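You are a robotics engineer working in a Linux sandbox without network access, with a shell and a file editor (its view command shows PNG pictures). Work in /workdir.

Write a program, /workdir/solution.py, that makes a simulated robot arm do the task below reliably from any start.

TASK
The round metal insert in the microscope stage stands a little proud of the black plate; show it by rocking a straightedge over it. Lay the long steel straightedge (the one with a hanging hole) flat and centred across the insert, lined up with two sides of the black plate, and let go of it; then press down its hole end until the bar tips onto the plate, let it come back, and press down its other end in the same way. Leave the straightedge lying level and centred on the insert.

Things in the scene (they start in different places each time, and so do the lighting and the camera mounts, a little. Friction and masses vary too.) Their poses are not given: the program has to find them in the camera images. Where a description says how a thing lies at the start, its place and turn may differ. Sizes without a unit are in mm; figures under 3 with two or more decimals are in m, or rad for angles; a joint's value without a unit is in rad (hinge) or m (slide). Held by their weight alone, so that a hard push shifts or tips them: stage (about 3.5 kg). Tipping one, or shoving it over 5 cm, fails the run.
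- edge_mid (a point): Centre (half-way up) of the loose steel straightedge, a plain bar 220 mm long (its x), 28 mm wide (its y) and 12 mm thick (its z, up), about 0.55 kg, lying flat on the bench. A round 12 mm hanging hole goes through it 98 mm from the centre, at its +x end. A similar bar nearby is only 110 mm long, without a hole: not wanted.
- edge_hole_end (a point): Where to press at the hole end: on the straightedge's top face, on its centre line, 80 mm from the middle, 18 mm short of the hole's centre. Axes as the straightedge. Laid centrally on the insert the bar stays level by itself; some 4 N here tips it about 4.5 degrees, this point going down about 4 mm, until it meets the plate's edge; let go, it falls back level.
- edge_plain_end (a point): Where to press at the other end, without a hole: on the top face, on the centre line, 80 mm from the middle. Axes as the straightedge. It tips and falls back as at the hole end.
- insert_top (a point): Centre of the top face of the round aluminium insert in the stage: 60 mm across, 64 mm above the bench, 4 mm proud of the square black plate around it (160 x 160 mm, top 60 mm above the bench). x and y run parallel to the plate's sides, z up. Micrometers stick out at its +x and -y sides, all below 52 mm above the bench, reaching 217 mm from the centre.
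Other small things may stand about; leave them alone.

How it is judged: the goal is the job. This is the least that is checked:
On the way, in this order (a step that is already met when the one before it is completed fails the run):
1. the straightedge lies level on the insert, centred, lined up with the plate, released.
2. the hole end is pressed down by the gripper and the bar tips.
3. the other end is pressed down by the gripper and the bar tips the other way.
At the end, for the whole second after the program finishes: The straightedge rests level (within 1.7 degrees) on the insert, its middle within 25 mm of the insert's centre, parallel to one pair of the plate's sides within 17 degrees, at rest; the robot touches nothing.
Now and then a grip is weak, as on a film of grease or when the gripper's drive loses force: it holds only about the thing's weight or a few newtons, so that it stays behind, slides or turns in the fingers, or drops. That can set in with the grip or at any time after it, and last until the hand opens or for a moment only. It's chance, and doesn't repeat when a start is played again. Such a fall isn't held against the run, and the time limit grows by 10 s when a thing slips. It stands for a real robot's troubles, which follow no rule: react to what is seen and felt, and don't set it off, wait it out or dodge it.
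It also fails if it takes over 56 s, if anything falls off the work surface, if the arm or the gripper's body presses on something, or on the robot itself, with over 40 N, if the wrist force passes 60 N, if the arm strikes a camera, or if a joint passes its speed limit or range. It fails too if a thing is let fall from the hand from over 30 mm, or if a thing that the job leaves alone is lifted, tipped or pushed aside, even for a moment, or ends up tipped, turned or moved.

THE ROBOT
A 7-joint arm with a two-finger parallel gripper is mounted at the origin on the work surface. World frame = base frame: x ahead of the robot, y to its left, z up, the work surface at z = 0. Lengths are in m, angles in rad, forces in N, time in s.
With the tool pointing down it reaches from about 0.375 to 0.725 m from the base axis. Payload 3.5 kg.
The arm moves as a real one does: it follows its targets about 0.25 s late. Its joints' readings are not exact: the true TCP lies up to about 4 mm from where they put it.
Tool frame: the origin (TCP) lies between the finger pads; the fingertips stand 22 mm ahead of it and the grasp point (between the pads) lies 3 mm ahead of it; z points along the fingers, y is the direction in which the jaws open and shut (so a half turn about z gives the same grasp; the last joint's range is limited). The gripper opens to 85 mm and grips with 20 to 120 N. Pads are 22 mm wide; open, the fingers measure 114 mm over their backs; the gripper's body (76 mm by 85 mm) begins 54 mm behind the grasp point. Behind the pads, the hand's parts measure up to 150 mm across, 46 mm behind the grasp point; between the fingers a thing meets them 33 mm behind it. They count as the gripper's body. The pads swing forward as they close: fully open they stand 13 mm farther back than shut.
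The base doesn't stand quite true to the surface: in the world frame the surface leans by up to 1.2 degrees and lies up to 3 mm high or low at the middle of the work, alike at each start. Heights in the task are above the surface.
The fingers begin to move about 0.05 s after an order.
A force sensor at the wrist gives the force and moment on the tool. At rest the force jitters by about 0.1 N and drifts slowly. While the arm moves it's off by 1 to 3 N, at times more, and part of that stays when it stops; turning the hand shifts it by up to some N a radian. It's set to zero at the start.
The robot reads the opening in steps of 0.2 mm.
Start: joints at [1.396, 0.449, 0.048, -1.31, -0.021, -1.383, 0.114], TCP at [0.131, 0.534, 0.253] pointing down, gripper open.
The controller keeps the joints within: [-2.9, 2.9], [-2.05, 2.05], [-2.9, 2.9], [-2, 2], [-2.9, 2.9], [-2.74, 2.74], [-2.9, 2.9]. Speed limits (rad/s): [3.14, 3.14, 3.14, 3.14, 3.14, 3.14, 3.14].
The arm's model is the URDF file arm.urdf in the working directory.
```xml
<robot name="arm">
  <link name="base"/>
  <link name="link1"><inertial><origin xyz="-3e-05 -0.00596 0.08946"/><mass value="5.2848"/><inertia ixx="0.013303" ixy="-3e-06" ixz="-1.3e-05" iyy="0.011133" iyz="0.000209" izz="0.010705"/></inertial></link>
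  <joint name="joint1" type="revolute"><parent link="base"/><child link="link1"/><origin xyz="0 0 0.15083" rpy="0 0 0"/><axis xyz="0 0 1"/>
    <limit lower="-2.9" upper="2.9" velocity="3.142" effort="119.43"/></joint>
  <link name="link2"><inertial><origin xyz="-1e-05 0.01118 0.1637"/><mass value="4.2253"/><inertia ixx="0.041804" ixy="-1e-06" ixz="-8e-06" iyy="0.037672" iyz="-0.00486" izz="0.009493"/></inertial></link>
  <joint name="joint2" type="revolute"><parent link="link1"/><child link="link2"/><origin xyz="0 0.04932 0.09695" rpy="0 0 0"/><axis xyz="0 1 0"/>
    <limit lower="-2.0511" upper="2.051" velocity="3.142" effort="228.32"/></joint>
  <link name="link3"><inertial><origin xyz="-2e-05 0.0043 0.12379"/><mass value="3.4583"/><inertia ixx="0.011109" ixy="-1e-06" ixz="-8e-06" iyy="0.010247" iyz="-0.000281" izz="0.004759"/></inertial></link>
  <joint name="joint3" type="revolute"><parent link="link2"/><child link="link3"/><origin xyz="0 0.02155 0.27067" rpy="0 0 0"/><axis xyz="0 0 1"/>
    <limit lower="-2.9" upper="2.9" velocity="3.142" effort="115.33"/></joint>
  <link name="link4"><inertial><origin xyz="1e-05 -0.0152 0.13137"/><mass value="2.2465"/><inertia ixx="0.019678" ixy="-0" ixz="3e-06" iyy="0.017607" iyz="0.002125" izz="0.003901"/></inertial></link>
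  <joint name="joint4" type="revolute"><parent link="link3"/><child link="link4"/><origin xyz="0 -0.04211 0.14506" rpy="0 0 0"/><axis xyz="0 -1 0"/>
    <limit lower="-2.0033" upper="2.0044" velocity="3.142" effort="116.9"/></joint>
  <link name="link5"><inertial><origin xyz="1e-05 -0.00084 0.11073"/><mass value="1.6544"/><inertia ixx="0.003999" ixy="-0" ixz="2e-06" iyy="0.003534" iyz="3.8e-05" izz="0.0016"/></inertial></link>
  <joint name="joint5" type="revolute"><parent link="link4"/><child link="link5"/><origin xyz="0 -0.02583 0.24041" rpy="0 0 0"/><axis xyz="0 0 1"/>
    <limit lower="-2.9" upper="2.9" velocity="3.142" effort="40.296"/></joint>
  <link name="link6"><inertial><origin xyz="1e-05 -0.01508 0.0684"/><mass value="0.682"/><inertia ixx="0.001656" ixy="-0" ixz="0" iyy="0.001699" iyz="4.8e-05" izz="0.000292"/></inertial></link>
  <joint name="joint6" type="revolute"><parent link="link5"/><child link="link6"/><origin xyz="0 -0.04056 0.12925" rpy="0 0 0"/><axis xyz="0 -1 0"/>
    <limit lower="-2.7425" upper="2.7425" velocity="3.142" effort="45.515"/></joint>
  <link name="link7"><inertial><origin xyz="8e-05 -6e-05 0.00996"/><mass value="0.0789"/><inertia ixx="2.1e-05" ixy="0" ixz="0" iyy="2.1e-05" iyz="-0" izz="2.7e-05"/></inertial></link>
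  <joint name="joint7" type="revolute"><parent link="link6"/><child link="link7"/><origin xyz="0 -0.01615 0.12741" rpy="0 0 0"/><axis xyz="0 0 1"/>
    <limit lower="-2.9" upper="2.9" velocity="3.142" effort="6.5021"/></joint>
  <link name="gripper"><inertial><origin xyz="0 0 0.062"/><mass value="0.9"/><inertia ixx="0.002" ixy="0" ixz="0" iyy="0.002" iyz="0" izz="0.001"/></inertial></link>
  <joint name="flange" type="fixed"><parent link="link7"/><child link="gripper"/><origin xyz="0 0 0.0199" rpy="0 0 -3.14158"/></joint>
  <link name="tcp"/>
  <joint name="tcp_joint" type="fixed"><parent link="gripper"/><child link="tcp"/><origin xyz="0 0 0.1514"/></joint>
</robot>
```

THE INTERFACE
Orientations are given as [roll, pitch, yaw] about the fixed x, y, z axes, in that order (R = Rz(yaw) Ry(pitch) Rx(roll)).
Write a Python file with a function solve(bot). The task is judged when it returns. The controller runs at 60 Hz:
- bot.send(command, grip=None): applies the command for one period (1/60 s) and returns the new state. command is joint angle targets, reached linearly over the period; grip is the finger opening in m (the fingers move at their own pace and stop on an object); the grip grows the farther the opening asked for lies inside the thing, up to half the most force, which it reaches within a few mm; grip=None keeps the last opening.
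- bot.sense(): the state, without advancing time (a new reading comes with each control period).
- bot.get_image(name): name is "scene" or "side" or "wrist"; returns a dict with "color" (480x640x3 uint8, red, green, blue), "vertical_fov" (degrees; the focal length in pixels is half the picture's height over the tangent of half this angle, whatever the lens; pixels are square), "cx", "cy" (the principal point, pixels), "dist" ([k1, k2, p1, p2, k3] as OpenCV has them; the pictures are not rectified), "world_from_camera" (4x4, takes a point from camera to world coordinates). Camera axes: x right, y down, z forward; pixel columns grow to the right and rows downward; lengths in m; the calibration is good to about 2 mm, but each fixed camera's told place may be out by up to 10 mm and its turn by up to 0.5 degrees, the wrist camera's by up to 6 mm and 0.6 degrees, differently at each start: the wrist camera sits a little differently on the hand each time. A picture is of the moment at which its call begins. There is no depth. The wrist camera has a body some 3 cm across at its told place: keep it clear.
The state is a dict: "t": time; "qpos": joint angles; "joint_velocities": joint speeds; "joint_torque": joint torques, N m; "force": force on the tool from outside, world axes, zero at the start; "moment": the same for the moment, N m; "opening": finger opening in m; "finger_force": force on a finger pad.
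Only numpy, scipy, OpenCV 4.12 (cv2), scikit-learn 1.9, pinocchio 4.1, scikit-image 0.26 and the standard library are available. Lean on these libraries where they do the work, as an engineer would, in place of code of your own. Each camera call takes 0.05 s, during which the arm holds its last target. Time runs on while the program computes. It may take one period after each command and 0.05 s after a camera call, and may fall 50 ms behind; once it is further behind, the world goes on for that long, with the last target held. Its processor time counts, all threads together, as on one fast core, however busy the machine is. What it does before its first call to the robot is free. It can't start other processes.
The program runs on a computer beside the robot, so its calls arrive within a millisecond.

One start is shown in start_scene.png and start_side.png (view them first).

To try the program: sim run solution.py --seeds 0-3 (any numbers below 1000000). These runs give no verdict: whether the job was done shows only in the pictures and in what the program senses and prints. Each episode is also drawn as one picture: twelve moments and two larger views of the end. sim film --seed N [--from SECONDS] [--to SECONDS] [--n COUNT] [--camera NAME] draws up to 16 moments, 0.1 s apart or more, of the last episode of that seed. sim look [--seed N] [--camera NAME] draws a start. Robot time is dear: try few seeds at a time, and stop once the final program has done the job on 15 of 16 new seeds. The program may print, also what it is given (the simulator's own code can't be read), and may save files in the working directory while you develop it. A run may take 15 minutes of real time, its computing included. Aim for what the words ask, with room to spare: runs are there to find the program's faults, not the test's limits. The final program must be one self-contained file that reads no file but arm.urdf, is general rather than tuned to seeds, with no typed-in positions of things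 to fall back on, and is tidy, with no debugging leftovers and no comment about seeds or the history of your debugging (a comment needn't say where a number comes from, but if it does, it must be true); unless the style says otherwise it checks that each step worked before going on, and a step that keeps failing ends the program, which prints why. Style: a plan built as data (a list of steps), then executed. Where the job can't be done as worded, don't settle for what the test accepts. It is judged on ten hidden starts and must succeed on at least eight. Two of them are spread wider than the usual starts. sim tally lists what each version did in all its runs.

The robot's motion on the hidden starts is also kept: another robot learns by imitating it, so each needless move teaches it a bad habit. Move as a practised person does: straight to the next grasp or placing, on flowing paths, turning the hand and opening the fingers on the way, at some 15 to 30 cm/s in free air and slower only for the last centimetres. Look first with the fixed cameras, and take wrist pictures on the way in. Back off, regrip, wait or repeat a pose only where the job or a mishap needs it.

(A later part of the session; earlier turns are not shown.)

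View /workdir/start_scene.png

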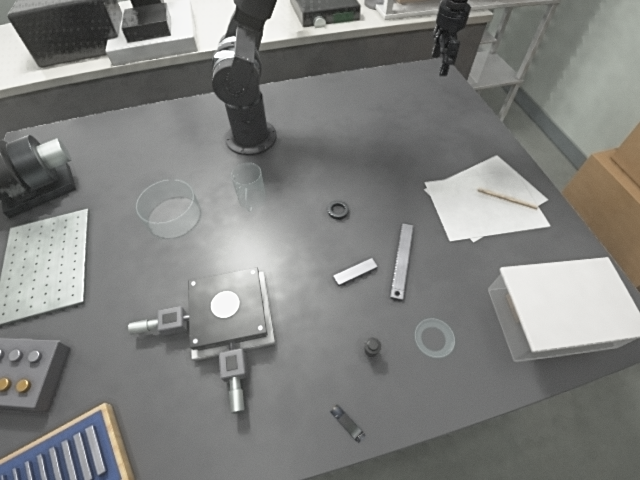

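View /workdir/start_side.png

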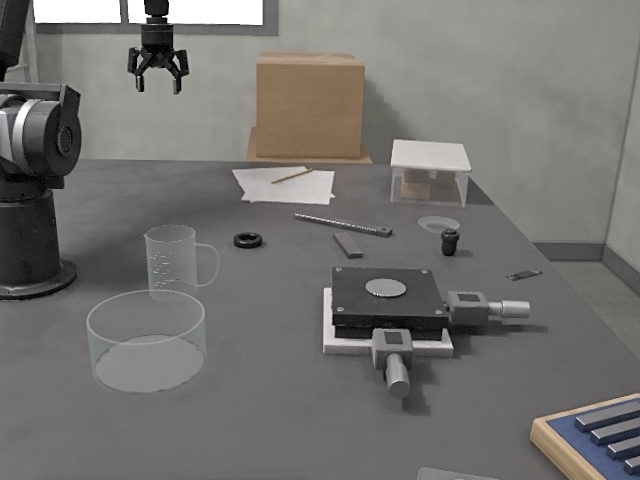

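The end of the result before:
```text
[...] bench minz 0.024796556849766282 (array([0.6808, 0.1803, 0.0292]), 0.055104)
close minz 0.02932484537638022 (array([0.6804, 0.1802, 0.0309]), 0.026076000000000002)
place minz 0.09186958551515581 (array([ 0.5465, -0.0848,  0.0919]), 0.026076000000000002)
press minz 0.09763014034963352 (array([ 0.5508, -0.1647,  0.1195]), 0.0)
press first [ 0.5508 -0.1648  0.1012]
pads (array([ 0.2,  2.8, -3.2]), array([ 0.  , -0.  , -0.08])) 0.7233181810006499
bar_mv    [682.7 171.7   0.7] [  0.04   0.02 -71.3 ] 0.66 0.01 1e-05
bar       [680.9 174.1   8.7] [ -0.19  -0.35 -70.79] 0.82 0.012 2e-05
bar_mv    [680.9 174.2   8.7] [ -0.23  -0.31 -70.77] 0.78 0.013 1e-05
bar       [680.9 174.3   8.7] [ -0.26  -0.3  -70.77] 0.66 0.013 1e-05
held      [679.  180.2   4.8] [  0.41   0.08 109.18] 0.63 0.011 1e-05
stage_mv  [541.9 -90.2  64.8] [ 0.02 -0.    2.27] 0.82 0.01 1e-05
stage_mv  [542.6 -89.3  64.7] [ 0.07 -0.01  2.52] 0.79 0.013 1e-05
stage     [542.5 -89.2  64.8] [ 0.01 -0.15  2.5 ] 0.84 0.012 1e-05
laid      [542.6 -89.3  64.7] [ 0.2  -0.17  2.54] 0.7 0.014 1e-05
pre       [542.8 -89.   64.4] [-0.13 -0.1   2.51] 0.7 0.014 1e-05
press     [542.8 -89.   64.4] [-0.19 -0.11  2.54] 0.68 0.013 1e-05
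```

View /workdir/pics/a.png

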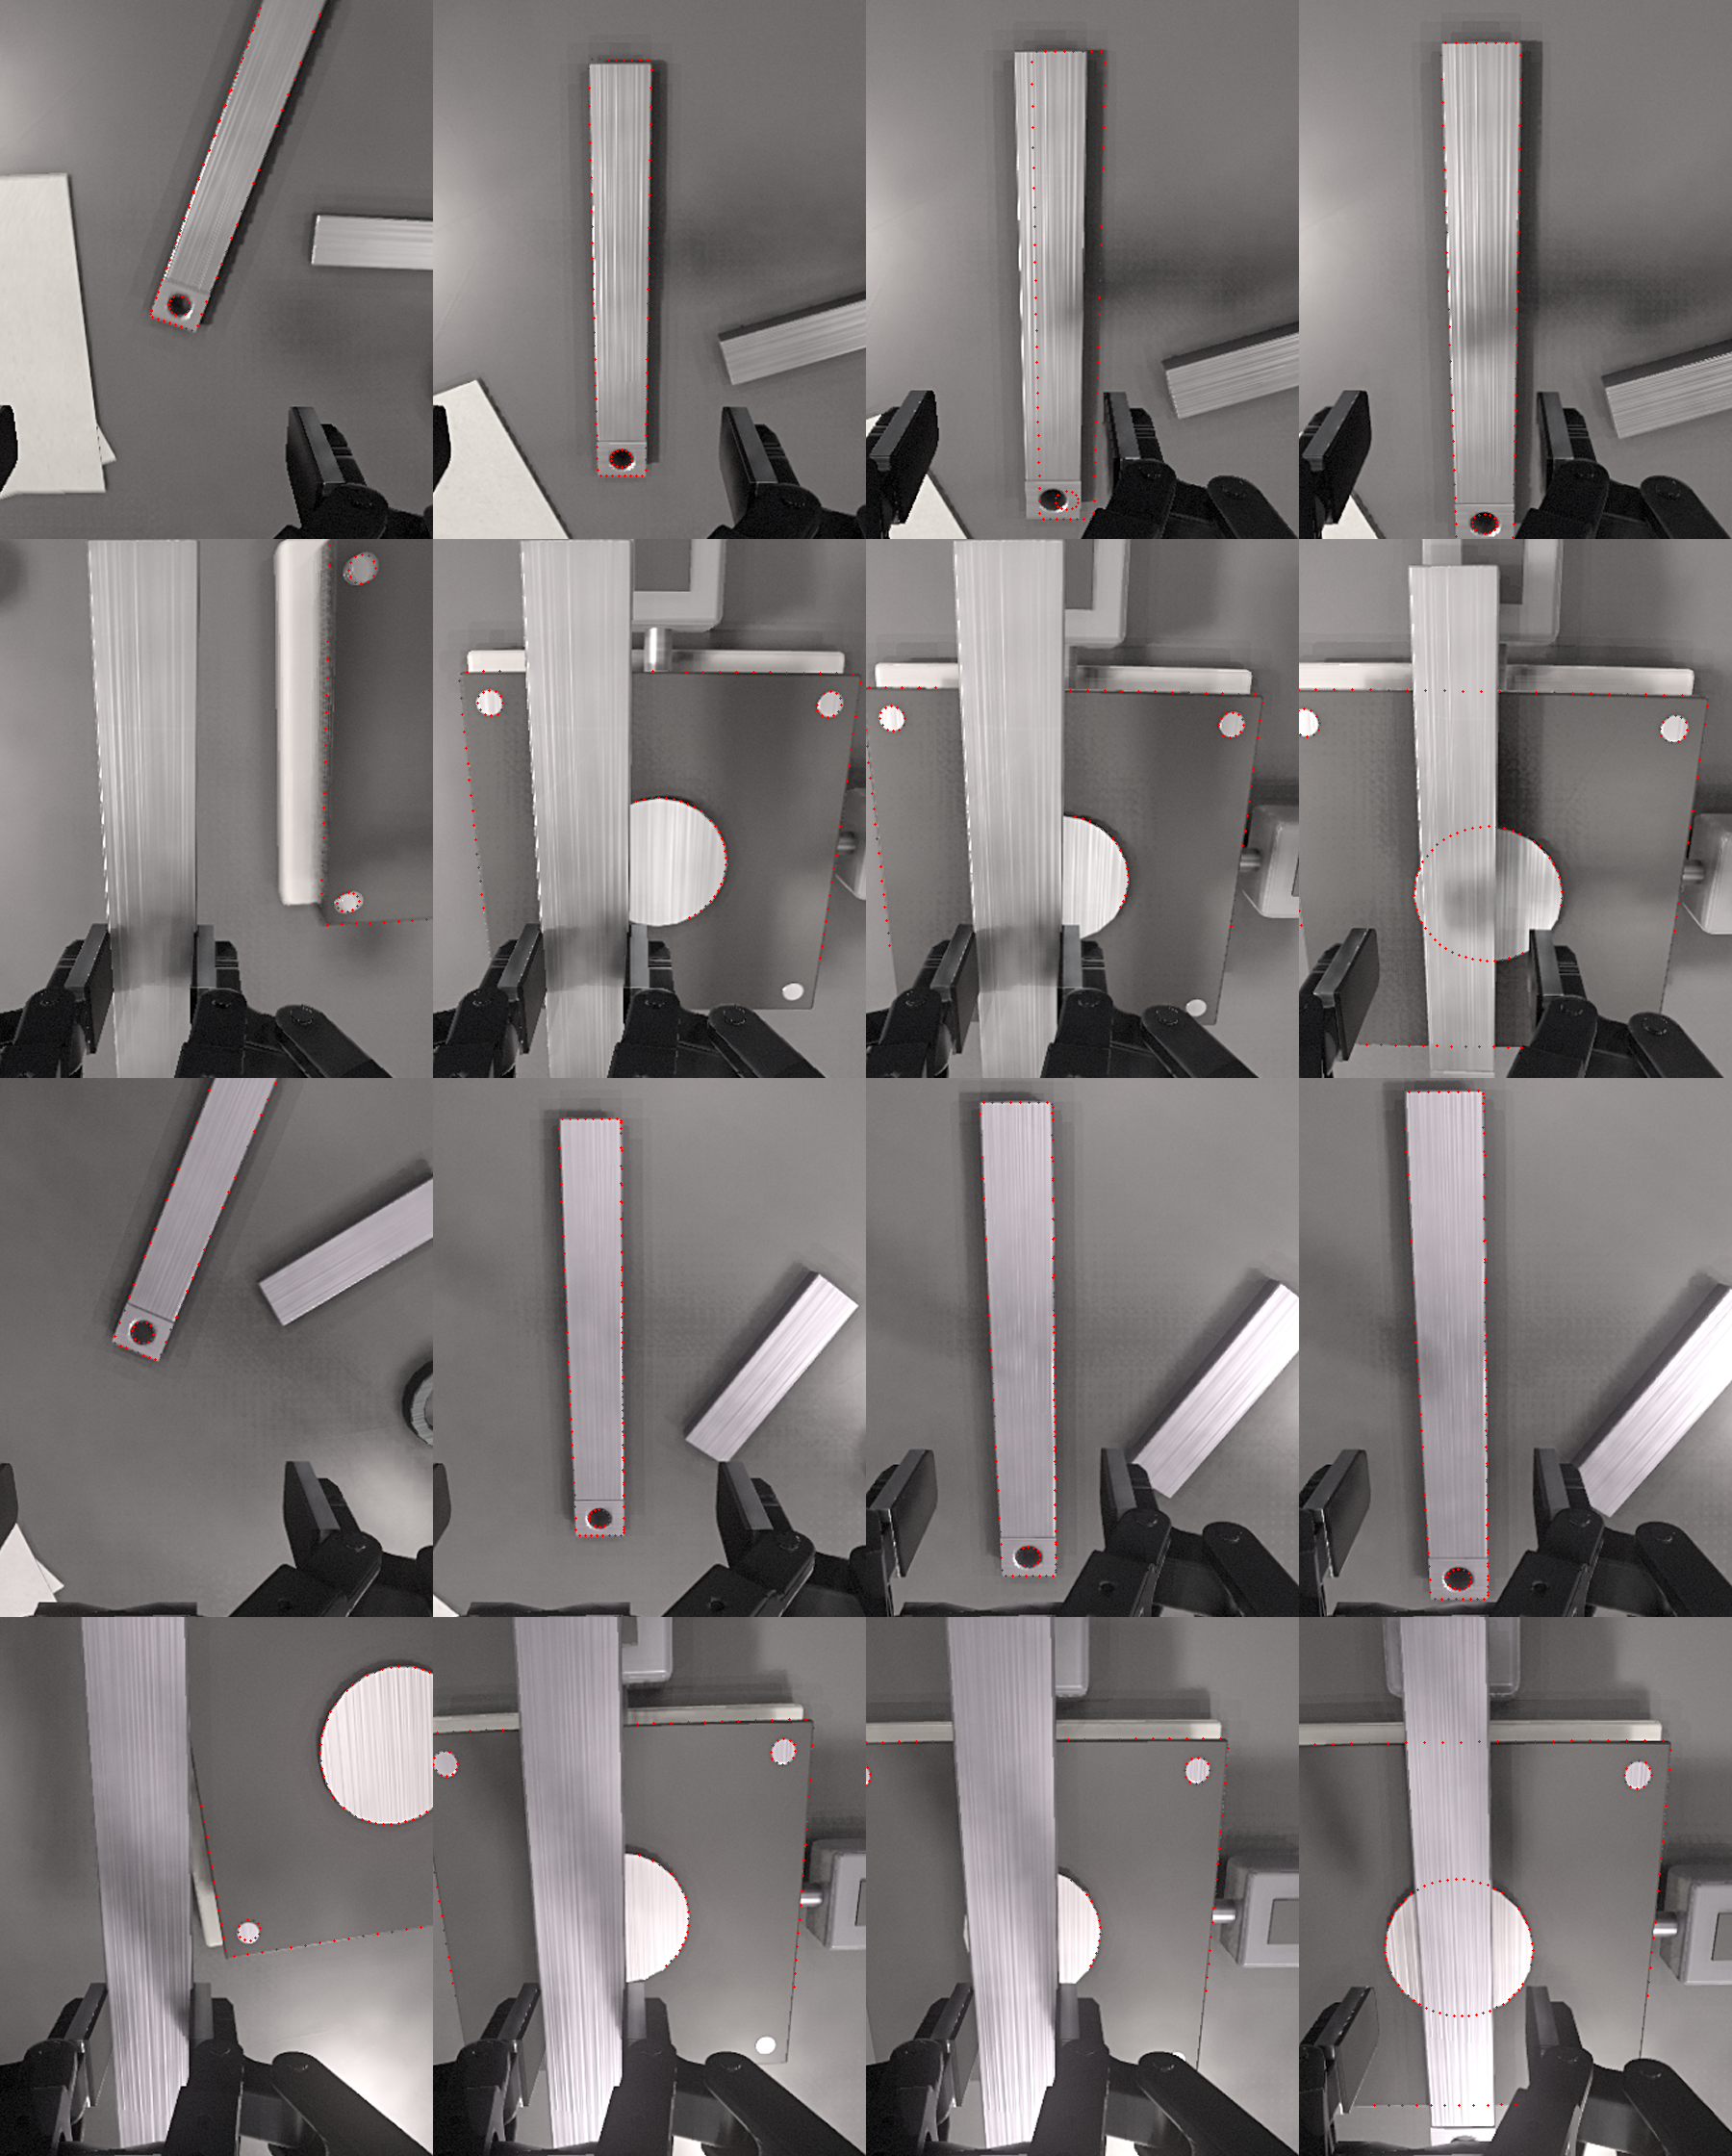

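```bash
cd /workdir; cat > solution.py <<'E'
"""Lay the straightedge across the stage's insert and rock it to either side.

Things are found by matching their edges with the pictures: roughly with the
fixed cameras, closely with the wrist camera on the way in. Laying down and
pressing end on the wrist force. PLAN, at the bottom, lists the steps.

Frames are 4x4 and have z up. The hand's lies between the shut fingertips, the
bar's at its centre with x towards the hole, the stage's on top of the insert.
"""
import itertools
from collections import deque, namedtuple

import cv2
import numpy as np
import pinocchio as pin
from scipy.ndimage import gaussian_filter1d

# The things.
BAR = np.array([0.220, 0.028, 0.012])
HOLE_X, HOLE_R, PRESS_X, PRESS_TRAVEL = 0.098, 0.006, 0.080, 0.004
INSERT_R, INSERT_Z, PROUD, PLATE = 0.030, 0.064, 0.004, 0.160
SCREW_XY, SCREW_Z, SCREW_R = 0.068, -0.003, 0.005

# The robot.
DT = 1 / 60
FINGERTIP = 0.022                # ahead of the TCP
REACH = (0.41, 0.72)             # comfortable distances from the base axis
JOINT_LIMITS = np.array([2.9, 2.05, 2.9, 2.0, 2.9, 2.74, 2.9]) - 0.03
JOINT_SPEED = 2.2
WRIST_TURN = 2.6                 # most that the hand may turn against the arm
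SIGHT_LOW = 0.0023               # the wrist camera puts things this much lower than touch does

# The motion.
SPEED, TURN_RATE = 0.20, 1.0     # means over a stroke in free air
CREEP = 0.007                    # speed of feeling for contact
WIDE, OPEN, GRIP, SHUT = 0.085, 0.042, 0.015, 0.0
GRIP_DEPTH = 0.0035              # fingertips below the bar's centre
LOOK_HEIGHT, CARRY_HEIGHT, HOP_HEIGHT = 0.10, 0.04, 0.025
BUMP = 14.0                      # change of force that stops a free move

# The checks.
GOOD_MATCH = 0.45                # share of a thing's edges that must be found
OFF_CENTRE, OFF_LINE, OFF_LEVEL = 0.007, np.radians(5), np.radians(1.5)
ATTEMPTS = 4


class StepFailed(Exception):
    """A step's check did not pass."""


# ---------------------------------------------------------------- geometry

def transform(xyz=(0, 0, 0), rpy=(0, 0, 0)):
    frame = np.eye(4)
    frame[:3, :3] = pin.rpy.rpyToMatrix(*map(float, rpy))
    frame[:3, 3] = xyz
    return frame


def coordinates(frame):
    return np.r_[frame[:3, 3], pin.rpy.matrixToRpy(frame[:3, :3])]


def apply(frame, points):
    return points @ frame[:3, :3].T + frame[:3, 3]


def relative(base, frame):
    return np.linalg.solve(base, frame)


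def nudged(frame, step):
    return frame @ transform(step[:3], step[3:])


def heading(frame):
    return np.arctan2(frame[1, 0], frame[0, 0])


def bearing(frame):
    return np.arctan2(frame[1, 3], frame[0, 3])


def wrapped(angle, period=2 * np.pi):
    return (angle + period / 2) % period - period / 2


def grid(**axes):
    """All pose steps over the named axes, each given as (half span, count)."""
    ticks = [np.linspace(-axes[a][0], axes[a][0], axes[a][1]) if a in axes else [0]
             for a in ("x", "y", "z", "roll", "pitch", "yaw")]
    return np.stack(np.meshgrid(*ticks), -1).reshape(-1, 6).astype(np.float32)


HALF_TURN = transform(rpy=(0, 0, np.pi))
UP = np.array([0, 0, 1.0, 0, 0, 0])


# ------------------------------------------------------------- edge models
# A row is a point on an edge: place, tangent, and the normals of its two faces.

def line(a, b, count, faces=((0, 0, 0), (0, 0, 0))):
    a, b = np.array(a, float), np.array(b, float)
    points = a + np.outer((np.arange(count) + 0.5) / count, b - a)
    rest = np.concatenate([(b - a) / np.linalg.norm(b - a), *faces])
    return np.hstack([points, np.tile(rest, (count, 1))])


def circle(centre, radius, count, up=1):
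    angle = np.linspace(0, 2 * np.pi, count, endpoint=False)
    c, s, zero = np.cos(angle), np.sin(angle), np.zeros(count)
    return np.hstack([centre + radius * np.c_[c, s, zero], np.c_[-s, c, zero],
                      np.tile([0, 0, up], (count, 2))])


def box(size, counts):
    edges = []
    for axis, count in enumerate(counts):
        along, u, v = np.roll(np.eye(3), -axis, axis=0)
        for faces in itertools.product((u, -u), (v, -v)):
            ends = [(sum(faces) + side * along) * size / 2 for side in (-1, 1)]
            edges.append(line(*ends, count, faces))
    return np.vstack(edges)


def corners(size, centre=(0, 0, 0)):
    return centre + np.array(list(itertools.product((-0.5, 0.5), repeat=3))) * size


def placed(edges, frame):
    directions = edges[:, 3:].reshape(-1, 3, 3) @ frame[:3, :3].T
    return np.hstack([apply(frame, edges[:, :3]), directions.reshape(-1, 9)])


SQUARE = np.array([(1, 1), (-1, 1), (-1, -1), (1, -1)])
BAR_EDGES = np.vstack(
    [box(BAR, (24, 10, 2))]
    + [circle((HOLE_X, 0, up * BAR[2] / 2), HOLE_R, 20, up) for up in (1, -1)])
STAGE_EDGES = np.vstack(
    [circle((0, 0, 0), INSERT_R, 60)]
    + [circle((*corner * SCREW_XY, SCREW_Z), SCREW_R, 12) for corner in SQUARE]
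    + [line((*a * PLATE / 2, -PROUD), (*b * PLATE / 2, -PROUD), 20)
       for a, b in zip(SQUARE, np.roll(SQUARE, 1, 0))])
# The open finger pads as the wrist camera sees them, given in mm in the hand's frame.
PAD_EDGES = np.vstack(
    [line(np.multiply(a, (1, side, 1)) / 1000, np.multiply(b, (1, side, 1)) / 1000, count)
     for side in (1, -1)
     for a, b, count in [((-7, 42.7, 13), (7, 42.7, 13), 12),
                         ((-11, 42.7, 18), (-11, 42.7, 36), 12),
                         ((11, 49.2, 18), (11, 49.2, 49), 16),
                         ((11, 44, 15.7), (11, 48.7, 15.7), 10),
                         ((11, 44, 50.5), (11, 48.7, 50.5), 6)]])

# How freely a fit may change x, y, z, roll, pitch and yaw.
IN_PLANE = (0.01, 0.01, 1e-5, 1e-5, 1e-5, 0.1)
NEAR_LEVEL = (0.005, 0.005, 0.004, 0.008, 0.008, 0.03)
ANY_WAY = (0.005, 0.005, 0.005, 0.1, 0.05, 0.05)
MOUNT = (0.006, 0.006, 0.006, 1e-5, 1e-5, 0.005)


# ------------------------------------------------------------------ vision

Match = namedtuple("Match", "pose quality")


def sample(image, pixels, outside=0):
    return cv2.remap(image, pixels.astype(np.float32), None, cv2.INTER_LINEAR, borderValue=outside)


def gradients(grey, blur):
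    smooth = cv2.GaussianBlur(grey, (0, 0), blur)
    return cv2.Sobel(smooth, -1, 1, 0, scale=1 / 8), cv2.Sobel(smooth, -1, 0, 1, scale=1 / 8)


def doubled(x, y):
    """The direction at twice the angle, which makes light-dark and dark-light edges alike."""
    return np.stack([x * x - y * y, 2 * x * y], -1).astype(np.float32)


def edge_field(grey, blur, faint):
    """Edge directions, nearly of unit length wherever the slope is well above `faint`."""
    gx, gy = gradients(grey, 0.7)
    norm = np.sqrt(cv2.dilate(gx * gx + gy * gy, np.ones((3, 3))) + faint ** 2)
    return cv2.GaussianBlur(doubled(gx / norm, gy / norm), (0, 0), blur)


class View:
    """A picture, its camera, and a mask of what is known to be hidden in it."""

    def __init__(self, shot, close_up):
        self.pose = np.array(shot["world_from_camera"], float)
        self.focal = len(shot["color"]) / 2 / np.tan(np.radians(shot["vertical_fov"]) / 2)
        self.centre = np.array([shot["cx"], shot["cy"]])
        self.dist = shot["dist"]
        self.grey = np.sqrt(cv2.cvtColor(shot["color"], cv2.COLOR_RGB2GRAY).astype(np.float32) + 20)
        self.field = edge_field(self.grey, *((1.8, 0.35) if close_up else (0.8, 0.15)))
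        self.hidden = np.zeros(self.grey.shape, np.uint8)

    def project(self, points):
        local = (points - self.pose[:3, 3]) @ self.pose[:3, :3]
        depth = np.maximum(local[..., 2], 0.01)
        x, y = local[..., 0] / depth, local[..., 1] / depth
        k1, k2, p1, p2, k3 = self.dist
        r2 = np.minimum(x * x + y * y, 2.0)
        gain = 1 + r2 * (k1 + r2 * (k2 + r2 * k3)) + 2 * (p1 * y + p2 * x)
        return np.stack([x * gain + p2 * r2, y * gain + p1 * r2], -1) * self.focal + self.centre

    def hide(self, frame, size, centre=(0, 0, 0)):
        pixels = self.project(apply(frame, corners(size, centre)))
        cv2.fillConvexPoly(self.hidden, cv2.convexHull(pixels.round().astype(np.int32)), 1)

    def outline(self, edges, pose):
        """Pixels and normals of the visible edge points, and their rates with a pose step."""
        to_eye = relative(pose, self.pose)[:3, 3] - edges[:, :3]
        facing = np.maximum((to_eye * edges[:, 6:9]).sum(1), (to_eye * edges[:, 9:]).sum(1)) >= 0
        clear = sample(self.hidden, self.project(apply(pose, edges[None, :, :3])), 1)[0] == 0
        points, tangents = edges[facing & clear, :3], edges[facing & clear, 3:6]
        moves = np.zeros((8, *points.shape))
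        moves[1], moves[2:5] = tangents, np.eye(3)[:, None]
        moves[5:] = np.cross(moves[2:5], points)
        pixels = self.project(apply(pose, points + 1e-5 * moves))
        rates = (pixels[1:] - pixels[0]) / 1e-5
        along = rates[0] / (np.linalg.norm(rates[0], axis=1, keepdims=True) + 1e-9)
        return pixels[0], along[:, ::-1] * (1, -1), rates[1:]

    def scores(self, edges, pose, steps):
        """How well the edges agree with the picture after each small step from the pose."""
        pixels, normals, rates = self.outline(edges, pose)
        if not len(pixels):
            return np.zeros(len(steps))
        moved = pixels.astype(np.float32) + np.tensordot(steps, rates.astype(np.float32), 1)
        agreement = sample(self.field, moved).reshape(len(steps), -1) @ doubled(*normals.T).ravel()
        return agreement / max(len(pixels), len(edges) / 3)

    def misses(self, edges, pose, reach):
        """A row per edge point: its rates across the edge, the way to an edge, that one's weight."""
        pixels, normals, rates = self.outline(edges, pose)
        if not len(pixels):
            return np.zeros((0, 8))
        offsets = np.arange(-reach - 2, reach + 2.01, 0.25)
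        profile = sample(self.grey, pixels[:, None] + offsets[:, None] * normals[:, None], np.nan)
        slope = np.nan_to_num(4 * np.abs(gaussian_filter1d(profile, 2.8, order=1, mode="nearest")))
        slope *= ((slope >= np.roll(slope, 1, 1)) & (slope > np.roll(slope, -1, 1))
                  & (np.abs(offsets) <= reach))
        best = (np.sqrt(slope) * np.exp(-0.5 * (offsets / reach) ** 2)).argmax(1)
        power = slope[np.arange(len(best)), best] ** 2
        return np.c_[(rates * normals).sum(2).T, offsets[best], power / (power + 0.25 ** 2)]


def fit(views, edges, pose, freedom):
    """Pull the model's edges onto those in the pictures, by robust least squares."""
    total, prior = np.zeros(6), np.diag(1 / np.square(freedom))
    for reach in (3, 2, 2, 1.5):
        rows = np.vstack([view.misses(edges, nudged(pose, total), reach) for view in views])
        rates, miss, strength = rows[:, :6], rows[:, 6], rows[:, 7]
        step = np.zeros(6)
        for _ in range(3):
            weighted = rates.T * strength / (4 + (4 * (miss - rates @ step) / reach) ** 2)
            step = np.linalg.solve(weighted @ rates + prior, weighted @ miss - prior @ total)
        total += step
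    found = strength[np.abs(miss - rates @ step) < 1].sum()
    return Match(nudged(pose, total), found / max(len(rows), len(edges) / 4))


def best_of(matches):
    return max(matches, key=lambda match: match.quality)


def locate(views, edges, guess, steps, freedom, tries=3):
    """Score steps away from the guess, fit the best few that differ, and keep the best fit."""
    scores = sum(view.scores(edges, guess, steps) for view in views)
    matches = []
    for _ in range(tries):
        step = steps[scores.argmax()]
        matches.append(fit(views, edges, nudged(guess, step), freedom))
        scores[np.linalg.norm((steps - step) * (1, 1, 0.5, 0.1, 0.1, 0.1), axis=1) < 0.004] = -1
    return best_of(matches)


CELL, MAP_CELLS = 0.0025, 480


def top_view(view, height):
    """The picture laid on a level plane ahead of the arm: greys, places, and which may hold work."""
    ticks = (np.arange(MAP_CELLS) - MAP_CELLS / 2) * CELL
    x, y = np.meshgrid(ticks + REACH[0], ticks)
    points = np.dstack([x, y, np.full_like(x, height)])
    pixels, radius = view.project(points), np.hypot(x, y)
    usable = (radius > REACH[0] - 0.1) & (radius < REACH[1] + 0.1) & (x > 0)
    return sample(view.grey, pixels), points, usable


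def peaks(score, count, gap=12):
    score = score.copy()
    for _ in range(count):
        at = cv2.minMaxLoc(score)[3]
        yield at[::-1]
        cv2.circle(score, at, gap, -1, -1)


def bar_guesses(view, height, count):
    """Level poses at which the picture shows two long sides and two ends, as a bar has them."""
    grey, points, usable = top_view(view, height)
    field, size = edge_field(grey, 0.7, 0.12), grey.shape
    best, turn = np.full(size, -1, np.float32), np.zeros(size)
    length, width = (BAR[:2] / 2 / CELL).round().astype(int)
    for angle in np.radians(np.arange(0, 180, 3)):
        warp = cv2.getRotationMatrix2D((MAP_CELLS / 2, MAP_CELLS / 2), np.degrees(angle), 1)
        along = cv2.transform(field, doubled(-np.sin(angle), np.cos(angle))[None])
        along = cv2.warpAffine(along, warp, size)
        sides, ends = cv2.blur(along, (2 * length + 1, 1)), -cv2.blur(along, (3, 2 * width - 3))
        score = (np.minimum(np.roll(sides, width, 0), np.roll(sides, -width, 0))
                 + 0.2 * (np.roll(ends, length, 1) + np.roll(ends, -length, 1)))
        score = cv2.warpAffine(score, warp, size, flags=cv2.WARP_INVERSE_MAP | cv2.INTER_NEAREST)
        turn[score > best] = angle
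        best = np.maximum(best, score)
    return [transform(points[at] - (0, 0, BAR[2] / 2), (0, 0, turn[at]))
            for at in peaks(best * usable, count)]


def hole_seen(view, pose):
    """From 0 to 1: how plainly the picture shows a hole where a bar at this pose has it."""
    rings = np.array([circle((HOLE_X, 0, BAR[2] / 2), r, 16)[:, :3] for r in (0.003, 0.0095)])
    pixels = view.project(apply(pose, rings))
    if sample(view.hidden, pixels, 1).any():
        return 0.0
    inside, around = sample(view.grey, pixels)
    return np.clip((np.percentile(around, 25) - np.percentile(inside, 35)) / 2, 0, 1)


def holed_bar(views, matches):
    """Of matches for the bar, the one that best shows both its outline and its hole."""
    return max(matches, key=lambda m: m.quality + 0.25 * max(hole_seen(v, m.pose) for v in views))


def find_bar(view):
    """The bar, lying flat anywhere on the bench."""
    steps = grid(x=(0.008, 9), y=(0.004, 7), yaw=(0.04, 7))
    return holed_bar([view], [locate([view], BAR_EDGES, pose, steps, IN_PLANE, tries=1)
                              for guess in bar_guesses(view, BAR[2], 4)
                              for pose in (guess, guess @ HALF_TURN)])


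def resting_poses(view, guess):
    """Poses that look like the guess in this view: flat, propped up at one end, or on the stage."""
    eye = view.pose[:3, 3]
    rays = apply(guess, BAR / 2 * [(-1, 0, 1), (1, 0, 1)]) - eye
    props = np.arange(0.01, 0.15, 0.01)
    heights = ([(0, 0)] + [(0, h) for h in props] + [(h, 0) for h in props]
               + [(INSERT_Z + h, INSERT_Z - h) for h in (-0.008, 0, 0.008)])
    for ends in np.add(heights, BAR[2]):
        a, b = eye + rays * ((ends - eye[2]) / rays[:, 2])[:, None]
        dx, dy, dz = b - a
        top = transform((a + b) / 2, (0, -np.arctan2(dz, np.hypot(dx, dy)), np.arctan2(dy, dx)))
        yield top @ transform((0, 0, -BAR[2] / 2))


def find_fallen_bar(scene, side, wrist):
    """The bar, wherever and however it has come to rest after a fall."""
    views = [scene, side, wrist]
    coarse = grid(x=(0.04, 21), y=(0.004, 5), yaw=(0.03, 5))
    fine = grid(x=(0.008, 9), y=(0.003, 5), z=(0.006, 5), pitch=(0.06, 5), yaw=(0.015, 3))
    ranked = []
    for view, height in itertools.product((scene, wrist), (BAR[2], INSERT_Z)):
        for guess in bar_guesses(view, height, 2):
            options = []
            for pose in resting_poses(view, guess):
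                scores = sum(v.scores(BAR_EDGES, pose, coarse) for v in views)
                options.append(Match(nudged(pose, coarse[scores.argmax()]), scores.max()))
            ranked.append(best_of(options))
    ranked.sort(key=lambda match: -match.quality)
    return holed_bar(views, [locate(views, BAR_EDGES, pose, fine, ANY_WAY, tries=2)
                             for guess, _ in ranked[:4] for pose in (guess, guess @ HALF_TURN)])


def find_stage(view):
    """The stage: a bright disc of the insert's size with the plate's square about it."""
    grey, points, usable = top_view(view, INSERT_Z)
    gx, gy = gradients(grey, 1.0)
    norm = np.hypot(gx, gy) + 0.2
    y, x = np.mgrid[-16:17, -16:17]
    ring = np.exp(-(np.hypot(x, y) - INSERT_R / CELL) ** 2)
    disc = -cv2.filter2D(gx / norm, -1, ring * x) - cv2.filter2D(gy / norm, -1, ring * y)
    steps, matches = grid(x=(0.002, 3), y=(0.002, 3)), []
    for at in peaks(disc * usable, 3):
        turns = [transform(points[at], (0, 0, a)) for a in np.radians(np.arange(-45, 45, 2))]
        guess = max(turns, key=lambda pose: view.scores(STAGE_EDGES, pose, steps).max())
        matches.append(locate([view], STAGE_EDGES, guess, steps, IN_PLANE, tries=1))
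    return best_of(matches)


# ------------------------------------------------------------------ motion

Stroke = namedtuple("Stroke", "start duration change")


class Arm:
    """Moves the hand by a sum of smooth strokes, which overlap into flowing paths."""

    def __init__(self, bot):
        self.bot = bot
        self.model = pin.buildModelFromUrdf("arm.urdf")
        self.data = self.model.createData()
        self.tcp = self.model.getFrameId("tcp")
        self.state = bot.sense()
        self.joints = np.array(self.state["qpos"])
        self.origin, self.strokes, self.clock = coordinates(self.hand), [], 0.0
        self.opening = WIDE
        self.forces = deque([self.state["force"]], maxlen=45)

    def forward(self, joints):
        pin.framesForwardKinematics(self.model, self.data, joints)
        return self.data.oMf[self.tcp].homogeneous @ transform((0, 0, FINGERTIP), (np.pi, 0, 0))

    def inverse(self, frame):
        """Joints near the last ones; the elbow stays up unless it nears its limit."""
        joints = self.joints
        for _ in range(2):
            now = self.forward(joints)
            error = np.r_[frame[:3, 3] - now[:3, 3], pin.log3(frame[:3, :3] @ now[:3, :3].T)]
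            jacobian = pin.computeFrameJacobian(self.model, self.data, joints, self.tcp,
                                                pin.LOCAL_WORLD_ALIGNED)
            solver = np.linalg.solve(jacobian @ jacobian.T + 1e-4 * np.eye(6), jacobian).T
            swing = 0.9 * np.clip((REACH[0] + 0.04 - np.hypot(*frame[:2, 3])) / 0.06, 0, 1)
            posture = 0.03 * (swing - joints[2]) * np.eye(7)[2]
            joints = joints + posture + solver @ (error - jacobian @ posture)
            joints = np.clip(joints, -JOINT_LIMITS, JOINT_LIMITS)
        change = joints - self.joints
        return self.joints + change / max(1, np.abs(change).max() / (JOINT_SPEED * DT))

    @property
    def hand(self):
        return self.forward(np.array(self.state["qpos"]))

    @property
    def force(self):
        return np.mean(list(self.forces)[-3:], axis=0)

    @property
    def usual_force(self):
        return np.median(self.forces, axis=0)

    @property
    def time_left(self):
        return max([0] + [s.start + s.duration - self.clock for s in self.strokes])

    def target(self, time):
        return self.origin + sum(
            s.change * np.sin(np.pi / 2 * np.clip((time - s.start) / s.duration, 0, 1)) ** 2
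            for s in self.strokes)

    def way_to(self, frame):
        """The change of coordinates from where the strokes now end to the frame."""
        change = coordinates(frame) - self.target(np.inf)
        turn = wrapped(heading(frame) - bearing(frame))
        change[5] += bearing(frame) + turn - heading(frame)
        return change

    def stroke(self, change, duration=None, delay=0.0):
        """Add a stroke to the motion, and return in how many seconds it ends."""
        if duration is None:
            distance = np.linalg.norm(change[:3])
            duration = max(distance / SPEED, 2.3 * np.sqrt(distance),
                           np.abs(change[3:]).max() / TURN_RATE, 0.3)
        self.strokes.append(Stroke(self.clock + delay, duration, change))
        return delay + duration

    def halt(self):
        """Drop the strokes and aim at where the hand is."""
        self.origin, self.strokes = self.target(np.inf) + self.way_to(self.hand), []

    def brake(self):
        """Replace the strokes by a short, smooth stop."""
        now = self.target(self.clock)
        velocity = (now - self.target(self.clock - DT)) / DT
        change = velocity * 0.5 * 2 / np.pi
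        self.origin, self.strokes = now - change / 2, [Stroke(self.clock - 0.25, 0.5, change)]

    def tick(self):
        self.clock += DT
        target = self.target(self.clock)
        self.joints = self.inverse(transform(target[:3], target[3:]))
        self.state = self.bot.send(self.joints, self.opening)
        self.forces.append(self.state["force"])

    def run(self, seconds, *checks):
        for _ in range(round(seconds / DT)):
            self.tick()
            for check in checks:
                check()

    def bump_check(self):
        """A check that stops the arm once the force differs much from what it is now."""
        usual = self.force

        def check():
            if np.linalg.norm(self.force - usual) > BUMP:
                self.halt()
                raise StepFailed("the hand met something on its way")
        return check

    def feel_down(self, force, lowest, *checks):
        """Sink slowly, on top of any strokes, until the upward force is reached."""
        while self.force[2] < force:
            if self.target(self.clock)[2] < lowest:
                raise StepFailed("nothing was felt where contact was due")
            self.origin = self.origin - UP * CREEP * DT
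            self.run(DT, *checks)
        self.halt()


# --------------------------------------------------------------- the steps

class Job:
    """What is known of the scene, and the steps that act on it."""

    def __init__(self, bot):
        self.bot, self.arm = bot, Arm(bot)
        self.bar = self.stage = None
        self.held = None                 # the bar's pose in the hand
        self.weight = None               # the bar's, as felt
        self.mounts = dict.fromkeys(("scene", "side", "wrist"), np.eye(4))
        self.first_views = {}
        self.landmarks = {}              # edges in the first views, placed by the wrist camera

    def view(self, camera):
        """Take a picture, with the camera's mount corrected and the hand masked out."""
        state = self.bot.sense()
        view = View(self.bot.get_image(camera), close_up=camera == "wrist")
        view.pose = view.pose @ self.mounts[camera]
        hand = self.arm.forward(np.array(state["qpos"]))
        for side in (1, -1):
            view.hide(hand, (0.026, 0.016, 0.05), (0, side * (state["opening"] / 2 + 0.007), 0.025))
            view.hide(hand, (0.036, 0.05, 0.04), (0, side * (state["opening"] / 2 + 0.02), 0.065))
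        view.hide(hand, (0.04, 0.085, 0.02), (0, 0, 0.083))
        if camera != "wrist":
            view.hide(hand, (0.08, 0.08, 0.3), (0, 0, 0.22))
        return view

    def all_views(self):
        """Pictures from all cameras, the fixed ones lined up with what the wrist camera found."""
        for camera, first in self.first_views.items():
            if self.landmarks:
                edges = placed(np.vstack(list(self.landmarks.values())), np.linalg.inv(first.pose))
                match = locate([first], edges, first.pose, grid(x=(0.025, 35), y=(0.025, 35)), MOUNT)
                self.mounts[camera] = relative(match.pose, first.pose)
        return [self.view(camera) for camera in self.mounts]

    def laying_poses(self, grasp):
        """(cost, hand pose) for each way of laying the bar, held at this grasp, along the plate."""
        options = []
        for quarter in range(4):
            yaw = heading(self.stage) + quarter * np.pi / 2
            pose = transform(self.stage[:3, 3], (0, 0, yaw))
            before, after = (wrapped(heading(p) - bearing(p)) for p in (grasp, pose))
            radii = np.hypot(*apply(pose, np.outer((1, -1), (PRESS_X, 0, 0)))[:, :2].T)
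            cost = (abs(after + bearing(pose) - before - bearing(grasp))
                    + 200 * np.abs(radii - np.clip(radii, *REACH)).max()
                    + 100 * (max(abs(before), abs(after)) > WRIST_TURN))
            options.append((cost, yaw))
        return options

    def holding(self):
        return self.arm.state["opening"] > (GRIP + BAR[1]) / 2 and self.arm.opening == GRIP

    def check_held(self):
        if not self.holding():
            self.arm.brake()
            raise StepFailed("the straightedge is not in the fingers")
        self.bar = self.arm.hand @ self.held

    def check_laid(self, views):
        """Find the bar on the stage, and fail unless it is level, centred and lined up."""
        steps = grid(x=(0.03, 41), y=(0.009, 13), yaw=(0.06, 9))
        match = locate(views, BAR_EDGES, self.bar, steps, (0.005, 0.005, 0.001, 0.008, 0.02, 0.03))
        if match.quality < GOOD_MATCH:
            raise StepFailed("the straightedge is not seen lying on the insert")
        self.bar = match.pose
        x, y, _, _, pitch, yaw = coordinates(relative(self.stage, self.bar))
        off, skew = np.hypot(x, y), abs(wrapped(yaw, np.pi / 2))
        report = (f"the straightedge lies {off * 1000:.1f} mm off centre, {np.degrees(skew):.1f} deg"
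                  f" out of line and {np.degrees(abs(pitch)):.1f} deg out of level")
        if off > OFF_CENTRE or skew > OFF_LINE or abs(pitch) > OFF_LEVEL:
            raise StepFailed(report)
        return report

    def survey(self):
        """Find bar and stage, and learn from the finger pads how the wrist camera sits."""
        self.first_views = {camera: self.view(camera) for camera in ("scene", "side")}
        wrist = View(self.bot.get_image("wrist"), close_up=True)
        steps = grid(x=(0.009, 15), y=(0.009, 15), z=(0.008, 11))
        matches = {"straightedge": find_bar(self.first_views["scene"]),
                   "stage": find_stage(self.first_views["scene"]),
                   "fingers": locate([wrist], PAD_EDGES, self.arm.hand, steps, MOUNT)}
        for name, match in matches.items():
            if match.quality < GOOD_MATCH:
                raise StepFailed(f"could not find the {name} in the pictures")
        self.bar, self.stage, pads = (match.pose for match in matches.values())
        camera = self.arm.hand @ transform((0, 0, SIGHT_LOW)) @ relative(pads, wrist.pose)
        self.mounts["wrist"] = relative(wrist.pose, camera)

    def reach(self):
        """Swing over the bar and down about its middle, correcting by wrist pictures on the way."""
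        arm, bump = self.arm, self.arm.bump_check()
        grips = [transform((0, 0, -GRIP_DEPTH), (0, 0, yaw)) for yaw in (0, np.pi)]
        grip = min(grips, key=lambda g: (abs(arm.way_to(self.bar @ g)[5])
                                         + min(self.laying_poses(self.bar @ g))[0]))
        height = np.clip(relative(self.bar, arm.hand)[2, 3], 0.05, LOOK_HEIGHT)
        over = arm.stroke(arm.way_to(self.bar @ grip @ transform((0, 0, height))))
        arm.run(over - 0.35, bump)
        arm.stroke(arm.way_to(self.bar @ grip), 1.3)
        steps, seen = grid(x=(0.024, 25), y=(0.024, 33), z=(0.005, 3), yaw=(0.02, 3)), False
        for pause in (0.3, 0.25):
            arm.run(pause, bump)
            match = locate([self.view("wrist")], BAR_EDGES, self.bar, steps, NEAR_LEVEL)
            arm.opening = OPEN
            if match.quality > GOOD_MATCH:
                self.bar, seen = match.pose, True
                arm.stroke(arm.way_to(self.bar @ grip), 0.4)
        if not seen:
            arm.brake()
            raise StepFailed("the wrist camera does not show the straightedge")
        if self.held is None:
            self.landmarks["bar"] = placed(BAR_EDGES, self.bar)
        arm.run(arm.time_left + 0.35, bump)

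    def grasp(self):
        """Shut the fingers, which centre the bar between them."""
        arm = self.arm
        self.unloaded = arm.usual_force[2]
        arm.opening = GRIP
        arm.run(0.3)
        x, _, z, _, _, yaw = coordinates(relative(arm.hand, self.bar))
        self.held = transform((x, 0, z), (0, 0, yaw - wrapped(yaw, np.pi)))
        if abs(arm.state["opening"] - BAR[1]) > 0.005:
            raise StepFailed("the fingers did not shut on the straightedge's width")

    def way_to_insert(self, yaw):
        """The hand's way to where, at about this yaw, it has the bar lying on the insert."""
        yaw += wrapped(heading(self.stage) - yaw, np.pi / 2)
        centre = transform(self.stage[:3, 3] + (0, 0, BAR[2] / 2), (0, 0, yaw))
        return self.arm.way_to(centre @ transform(-self.held[:3, 3]))

    def lay(self):
        """Carry the bar in one arc onto the insert, until that takes its weight."""
        arm, checks = self.arm, (self.check_held, self.arm.bump_check())
        yaw = min(self.laying_poses(arm.hand))[1]
        way, short = self.way_to_insert(yaw), UP * 0.004
        lifted = arm.stroke(UP * (way[2] + CARRY_HEIGHT))
        over = arm.stroke(way * (1 - UP), delay=0.55 * lifted)
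        arm.stroke(short - UP * CARRY_HEIGHT, 0.8, delay=over - 0.2)
        arm.run(over, *checks)
        loaded = arm.usual_force[2]
        self.weight = self.unloaded - loaded

        view = self.view("wrist")
        view.hide(self.bar, BAR + 0.004)
        steps = grid(x=(0.024, 25), y=(0.024, 25), z=(0.004, 3), yaw=(0.02, 3))
        match = locate([view], STAGE_EDGES, self.stage, steps, NEAR_LEVEL)
        if match.quality < GOOD_MATCH:
            raise StepFailed("the wrist camera does not show the stage")
        self.stage = match.pose
        self.landmarks.setdefault("stage", placed(STAGE_EDGES, self.stage))
        arm.stroke(self.way_to_insert(yaw) + short, 0.4)
        arm.run(arm.time_left - 0.15, *checks)
        arm.feel_down(loaded + 3.5, arm.target(np.inf)[2] - 0.015, self.check_held)

    def release(self):
        """Let go, rise clear of the bar, and see how it lies."""
        arm = self.arm
        arm.opening = OPEN
        arm.run(0.15)
        self.bar = arm.hand @ self.held
        self.bar_top = self.bar[2, 3] + BAR[2] / 2
        arm.stroke(UP * (self.bar_top + HOP_HEIGHT - arm.hand[2, 3]), 0.45)
        arm.run(0.5)
        return self.check_laid([self.view("wrist")])

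    def press(self, end):
        """Hop to one end (+1 has the hole), press it down onto the plate, and let it come back."""
        arm, bump = self.arm, self.arm.bump_check()
        x, y, _ = apply(self.bar, np.array([end * PRESS_X, 0, 0]))
        way = arm.way_to(transform((x, y, self.bar_top + 0.003), (0, 0, heading(arm.hand))))
        over = arm.stroke(way * (1 - UP))
        arm.stroke(way * UP, 0.6, delay=over - 0.2)
        arm.opening = SHUT
        arm.run(over + 0.2, bump)

        free, touching = arm.usual_force[2], []

        def note_touch():
            if arm.force[2] > free + 2:
                touching.append(arm.hand[2, 3])
            else:
                touching.clear()

        arm.feel_down(free + max(8, self.weight + 2.5), self.bar_top - 0.015, note_touch)
        arm.stroke(-UP * 0.0008, DT)
        arm.run(0.3, note_touch)
        travel, force = np.ptp(touching or [0]), arm.force[2] - free
        arm.stroke(UP * (HOP_HEIGHT + PRESS_TRAVEL), 0.65)
        arm.run(0.4)
        if not PRESS_TRAVEL / 2 < travel < 2 * PRESS_TRAVEL:
            raise StepFailed(f"the end gave way by {travel * 1000:.1f} mm, which is no proper tip")
        return f"went down {travel * 1000:.1f} mm and stopped on the plate at {force:.0f} N"

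    def withdraw(self):
        """Rise clear, and see that the bar has come back level and centred."""
        self.arm.run(self.arm.stroke(UP * 0.05) + 0.1)
        return self.check_laid(self.all_views())

    def find_again(self):
        """After a mishap: put the bar down if it is held, and look where it lies."""
        arm = self.arm
        if self.holding():
            arm.brake()
            arm.feel_down(self.unloaded, 0.0)
        arm.opening = OPEN
        arm.run(0.2)
        last = self.bar
        x, y, z = last[:3, 3]
        way = arm.way_to(transform((x, y, z + LOOK_HEIGHT * 0.7), (0, 0, heading(arm.hand))))
        arm.stroke(UP * max(way[2], 0))
        arm.stroke(way * (1 - UP), delay=0.2)
        arm.run(arm.time_left + 0.2)
        flat = transform((x, y, self.stage[2, 3] - INSERT_Z + BAR[2] / 2), (0, 0, heading(last)))
        steps = grid(x=(0.02, 21), y=(0.015, 21), z=(0.005, 3), yaw=(0.12, 13))
        match = locate([self.view("wrist")], BAR_EDGES, flat, steps, NEAR_LEVEL)
        if match.quality < 0.75:
            match = find_fallen_bar(*self.all_views())
        if match.quality < GOOD_MATCH:
            raise StepFailed("the straightedge is nowhere to be seen lying on a broad face")
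        self.bar = match.pose


# ---------------------------------------------------------------- the plan

Step = namedtuple("Step", "name action arguments", defaults=[()])

LOOK = [Step("look", Job.survey)]
WORK = [
    Step("reach for the straightedge", Job.reach),
    Step("grasp it", Job.grasp),
    Step("lay it on the insert", Job.lay),
    Step("let go", Job.release),
    Step("press the hole end", Job.press, (+1,)),
    Step("press the plain end", Job.press, (-1,)),
    Step("withdraw", Job.withdraw),
]
PLAN = LOOK + WORK
RECOVERY = [Step("find the straightedge again", Job.find_again)] + WORK


def solve(bot):
    cv2.setNumThreads(1)
    job, steps, failures = Job(bot), deque(PLAN), []
    while steps:
        step = steps.popleft()
        try:
            print(f"{step.name}: {step.action(job, *step.arguments) or 'done'}")
        except StepFailed as why:
            print(f"{step.name} failed: {why}")
            failures.append(step)
            if failures.count(step) == ATTEMPTS:
                print(f"Giving up: '{step.name}' failed {ATTEMPTS} times.")
                return
            steps = deque(PLAN if step in LOOK else RECOVERY)
E
cat > tail.py <<'E'

import pickle as _pk, time as _tm
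_solve=solve; _locate=locate; _F=[]; _pr=print
class _Bot:
    def __init__(s,b): s.b=b;s.L=[];s.I=[]
    def sense(s): return s.b.sense()
    def send(s,q,g=None):
        r=s.b.send(q,_hook(s,g));s.L.append((q,g,r));return r
    def get_image(s,n):
        st=s.b.sense();r=s.b.get_image(n);s.I.append((n,st,r));return r
def _hook(s,g): return g
_vi=View.__init__
def _vinit(s,shot,close_up): _vi(s,shot,close_up);s.shot=shot;s.cu=close_up
View.__init__=_vinit
def locate(views,edges,guess,steps,freedom,tries=3):
    m=_locate(views,edges,guess,steps,freedom,tries)
    import sys
    _F.append((sys._getframe(1).f_code.co_name,[(v.shot,v.cu,v.pose,v.hidden) for v in views],edges,guess,steps,freedom,tuple(m)));return m
def solve(bot):
    global print
    b=_Bot(bot)
    print=lambda *a:_pr('%.1f'%bot.sense()['t'],*a)
    try:_solve(b)
    finally:
        f='data/r_%06d.pkl'%(abs(b.I[0][2]['world_from_camera'][0,3])*1e8%1e6)
        _pr(f,' '.join('%s=%.2f'%(x[0][:7],x[-1][1]) for x in _F if x[0] not in('find_bar','find_stage','find_fallen_bar')))
        _pk.dump((b.L,b.I,_F),open(f,'wb'))
E
cat solution.py tail.py > dev.py; time sim run dev.py --seeds 0-3
```

```text
seed 0: ran (17.17 s, 0.31 s of it while the program computed)
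  peaks (forces smoothed over 0.04 s; joint_speed as a share of its limit): {'wrist_N': 33.8, 'joint_speed': 0.19}
  printed:
    0.5 look: done
    4.8 reach for the straightedge: done
    5.1 grasp it: done
    5.3 lay it on the insert failed: the hand met something on its way
    6.9 find the straightedge again: done
    8.7 reach for the straightedge: done
    9.0 grasp it: done
    9.2 lay it on the insert failed: the hand met something on its way
    10.3 find the straightedge again: done
    12.0 reach for the straightedge: done
    12.3 grasp it: done
    12.5 lay it on the insert failed: the hand met something on its way
    13.6 find the straightedge again: done
    15.4 reach for the straightedge: done
    15.7 grasp it: done
    15.9 lay it on the insert failed: the hand met something on its way
    15.9 Giving up: 'lay it on the insert' failed 4 times.
    data/r_542521.pkl survey=0.71 reach=0.85 reach=0.87 find_ag=0.89 reach=0.86 reach=0.94 find_ag=0.86 reach=0.94 reach=0.94 find_ag=0.97 reach=0.92 reach=0.97
seed 1: ran (23.41 s, 2.61 s of it while the program computed)
  peaks (forces smoothed over 0.04 s; joint_speed as a share of its limit): {'wrist_N': 23.02, 'joint_speed': 0.33}
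  printed:
    0.5 look: done
    5.2 reach for the straightedge: done
    5.5 grasp it: done
    5.8 lay it on the insert failed: the hand met something on its way
    8.2 find the straightedge again: done
    9.6 reach for the straightedge failed: the hand met something on its way
    10.7 find the straightedge again: done
    12.4 reach for the straightedge: done
    12.7 grasp it: done
    13.0 lay it on the insert failed: the hand met something on its way
    15.2 find the straightedge again: done
    16.7 reach for the straightedge failed: the hand met something on its way
    17.8 find the straightedge again: done
    19.4 reach for the straightedge failed: the hand met something on its way
    20.5 find the straightedge again: done
    22.1 reach for the straightedge failed: the hand met something on its way
    22.1 Giving up: 'reach for the straightedge' failed 4 times.
    data/r_034334.pkl survey=0.81 reach=0.74 reach=0.78 find_ag=0.61 all_vie=0.89 all_vie=0.72 reach=0.76 reach=0.75 find_ag=0.75 reach=0.74 reach=0.71 find_ag=0.62 all_vie=0.89 all_vie=0.72 reach=0.75 reach=0.72 find_ag=0.76 reach=0.76 reach=0.74 find_ag=0.76 reach=0.76 reach=0.75
seed 2: ran (17.86 s, 0.31 s of it while the program computed)
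  peaks (forces smoothed over 0.04 s; joint_speed as a share of its limit): {'wrist_N': 17.23, 'joint_speed': 0.21}
  printed:
    0.5 look: done
    4.2 reach for the straightedge: done
    4.5 grasp it: done
    4.8 lay it on the insert failed: the hand met something on its way
    6.4 find the straightedge again: done
    8.1 reach for the straightedge: done
    8.4 grasp it: done
    8.7 lay it on the insert failed: the hand met something on its way
    10.3 find the straightedge again: done
    12.1 reach for the straightedge: done
    12.4 grasp it: done
    12.6 lay it on the insert failed: the hand met something on its way
    14.3 find the straightedge again: done
    16.0 reach for the straightedge: done
    16.3 grasp it: done
    16.6 lay it on the insert failed: the hand met something on its way
    16.6 Giving up: 'lay it on the insert' failed 4 times.
    data/r_362067.pkl survey=0.75 reach=0.87 reach=0.90 find_ag=0.91 reach=0.91 reach=0.97 find_ag=0.90 reach=0.90 reach=0.98 find_ag=0.92 reach=0.94 reach=0.98
seed 3: ran (17.69 s, 0.33 s of it while the program computed)
  peaks (forces smoothed over 0.04 s; joint_speed as a share of its limit): {'wrist_N': 28.74, 'joint_speed': 0.26}
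  printed:
    0.5 look: done
    5.2 reach for the straightedge: done
    5.5 grasp it: done
    5.8 lay it on the insert failed: the hand met something on its way
    7.4 find the straightedge again: done
    9.2 reach for the straightedge: done
    9.5 grasp it: done
    9.7 lay it on the insert failed: the hand met something on its way
    10.8 find the straightedge again: done
    12.5 reach for the straightedge: done
    12.8 grasp it: done
    13.0 lay it on the insert failed: the hand met something on its way
    14.1 find the straightedge again: done
    15.8 reach for the straightedge: done
    16.1 grasp it: done
    16.4 lay it on the insert failed: the hand met something on its way
    16.4 Giving up: 'lay it on the insert' failed 4 times.
    data/r_413169.pkl survey=0.73 reach=0.82 reach=0.84 find_ag=0.85 reach=0.80 reach=0.97 find_ag=0.86 reach=0.85 reach=0.95 find_ag=0.89 reach=0.87 reach=0.95
seed 0 drawn, picture: /workdir/pics/film_19_0.png
seed 1 drawn, picture: /workdir/pics/film_19_1.png
seed 2 drawn, picture: /workdir/pics/film_19_2.png
seed 3 drawn, picture: /workdir/pics/film_19_3.png
4 run

real	0m33.497s
user	0m0.022s
sys	0m0.007s
```

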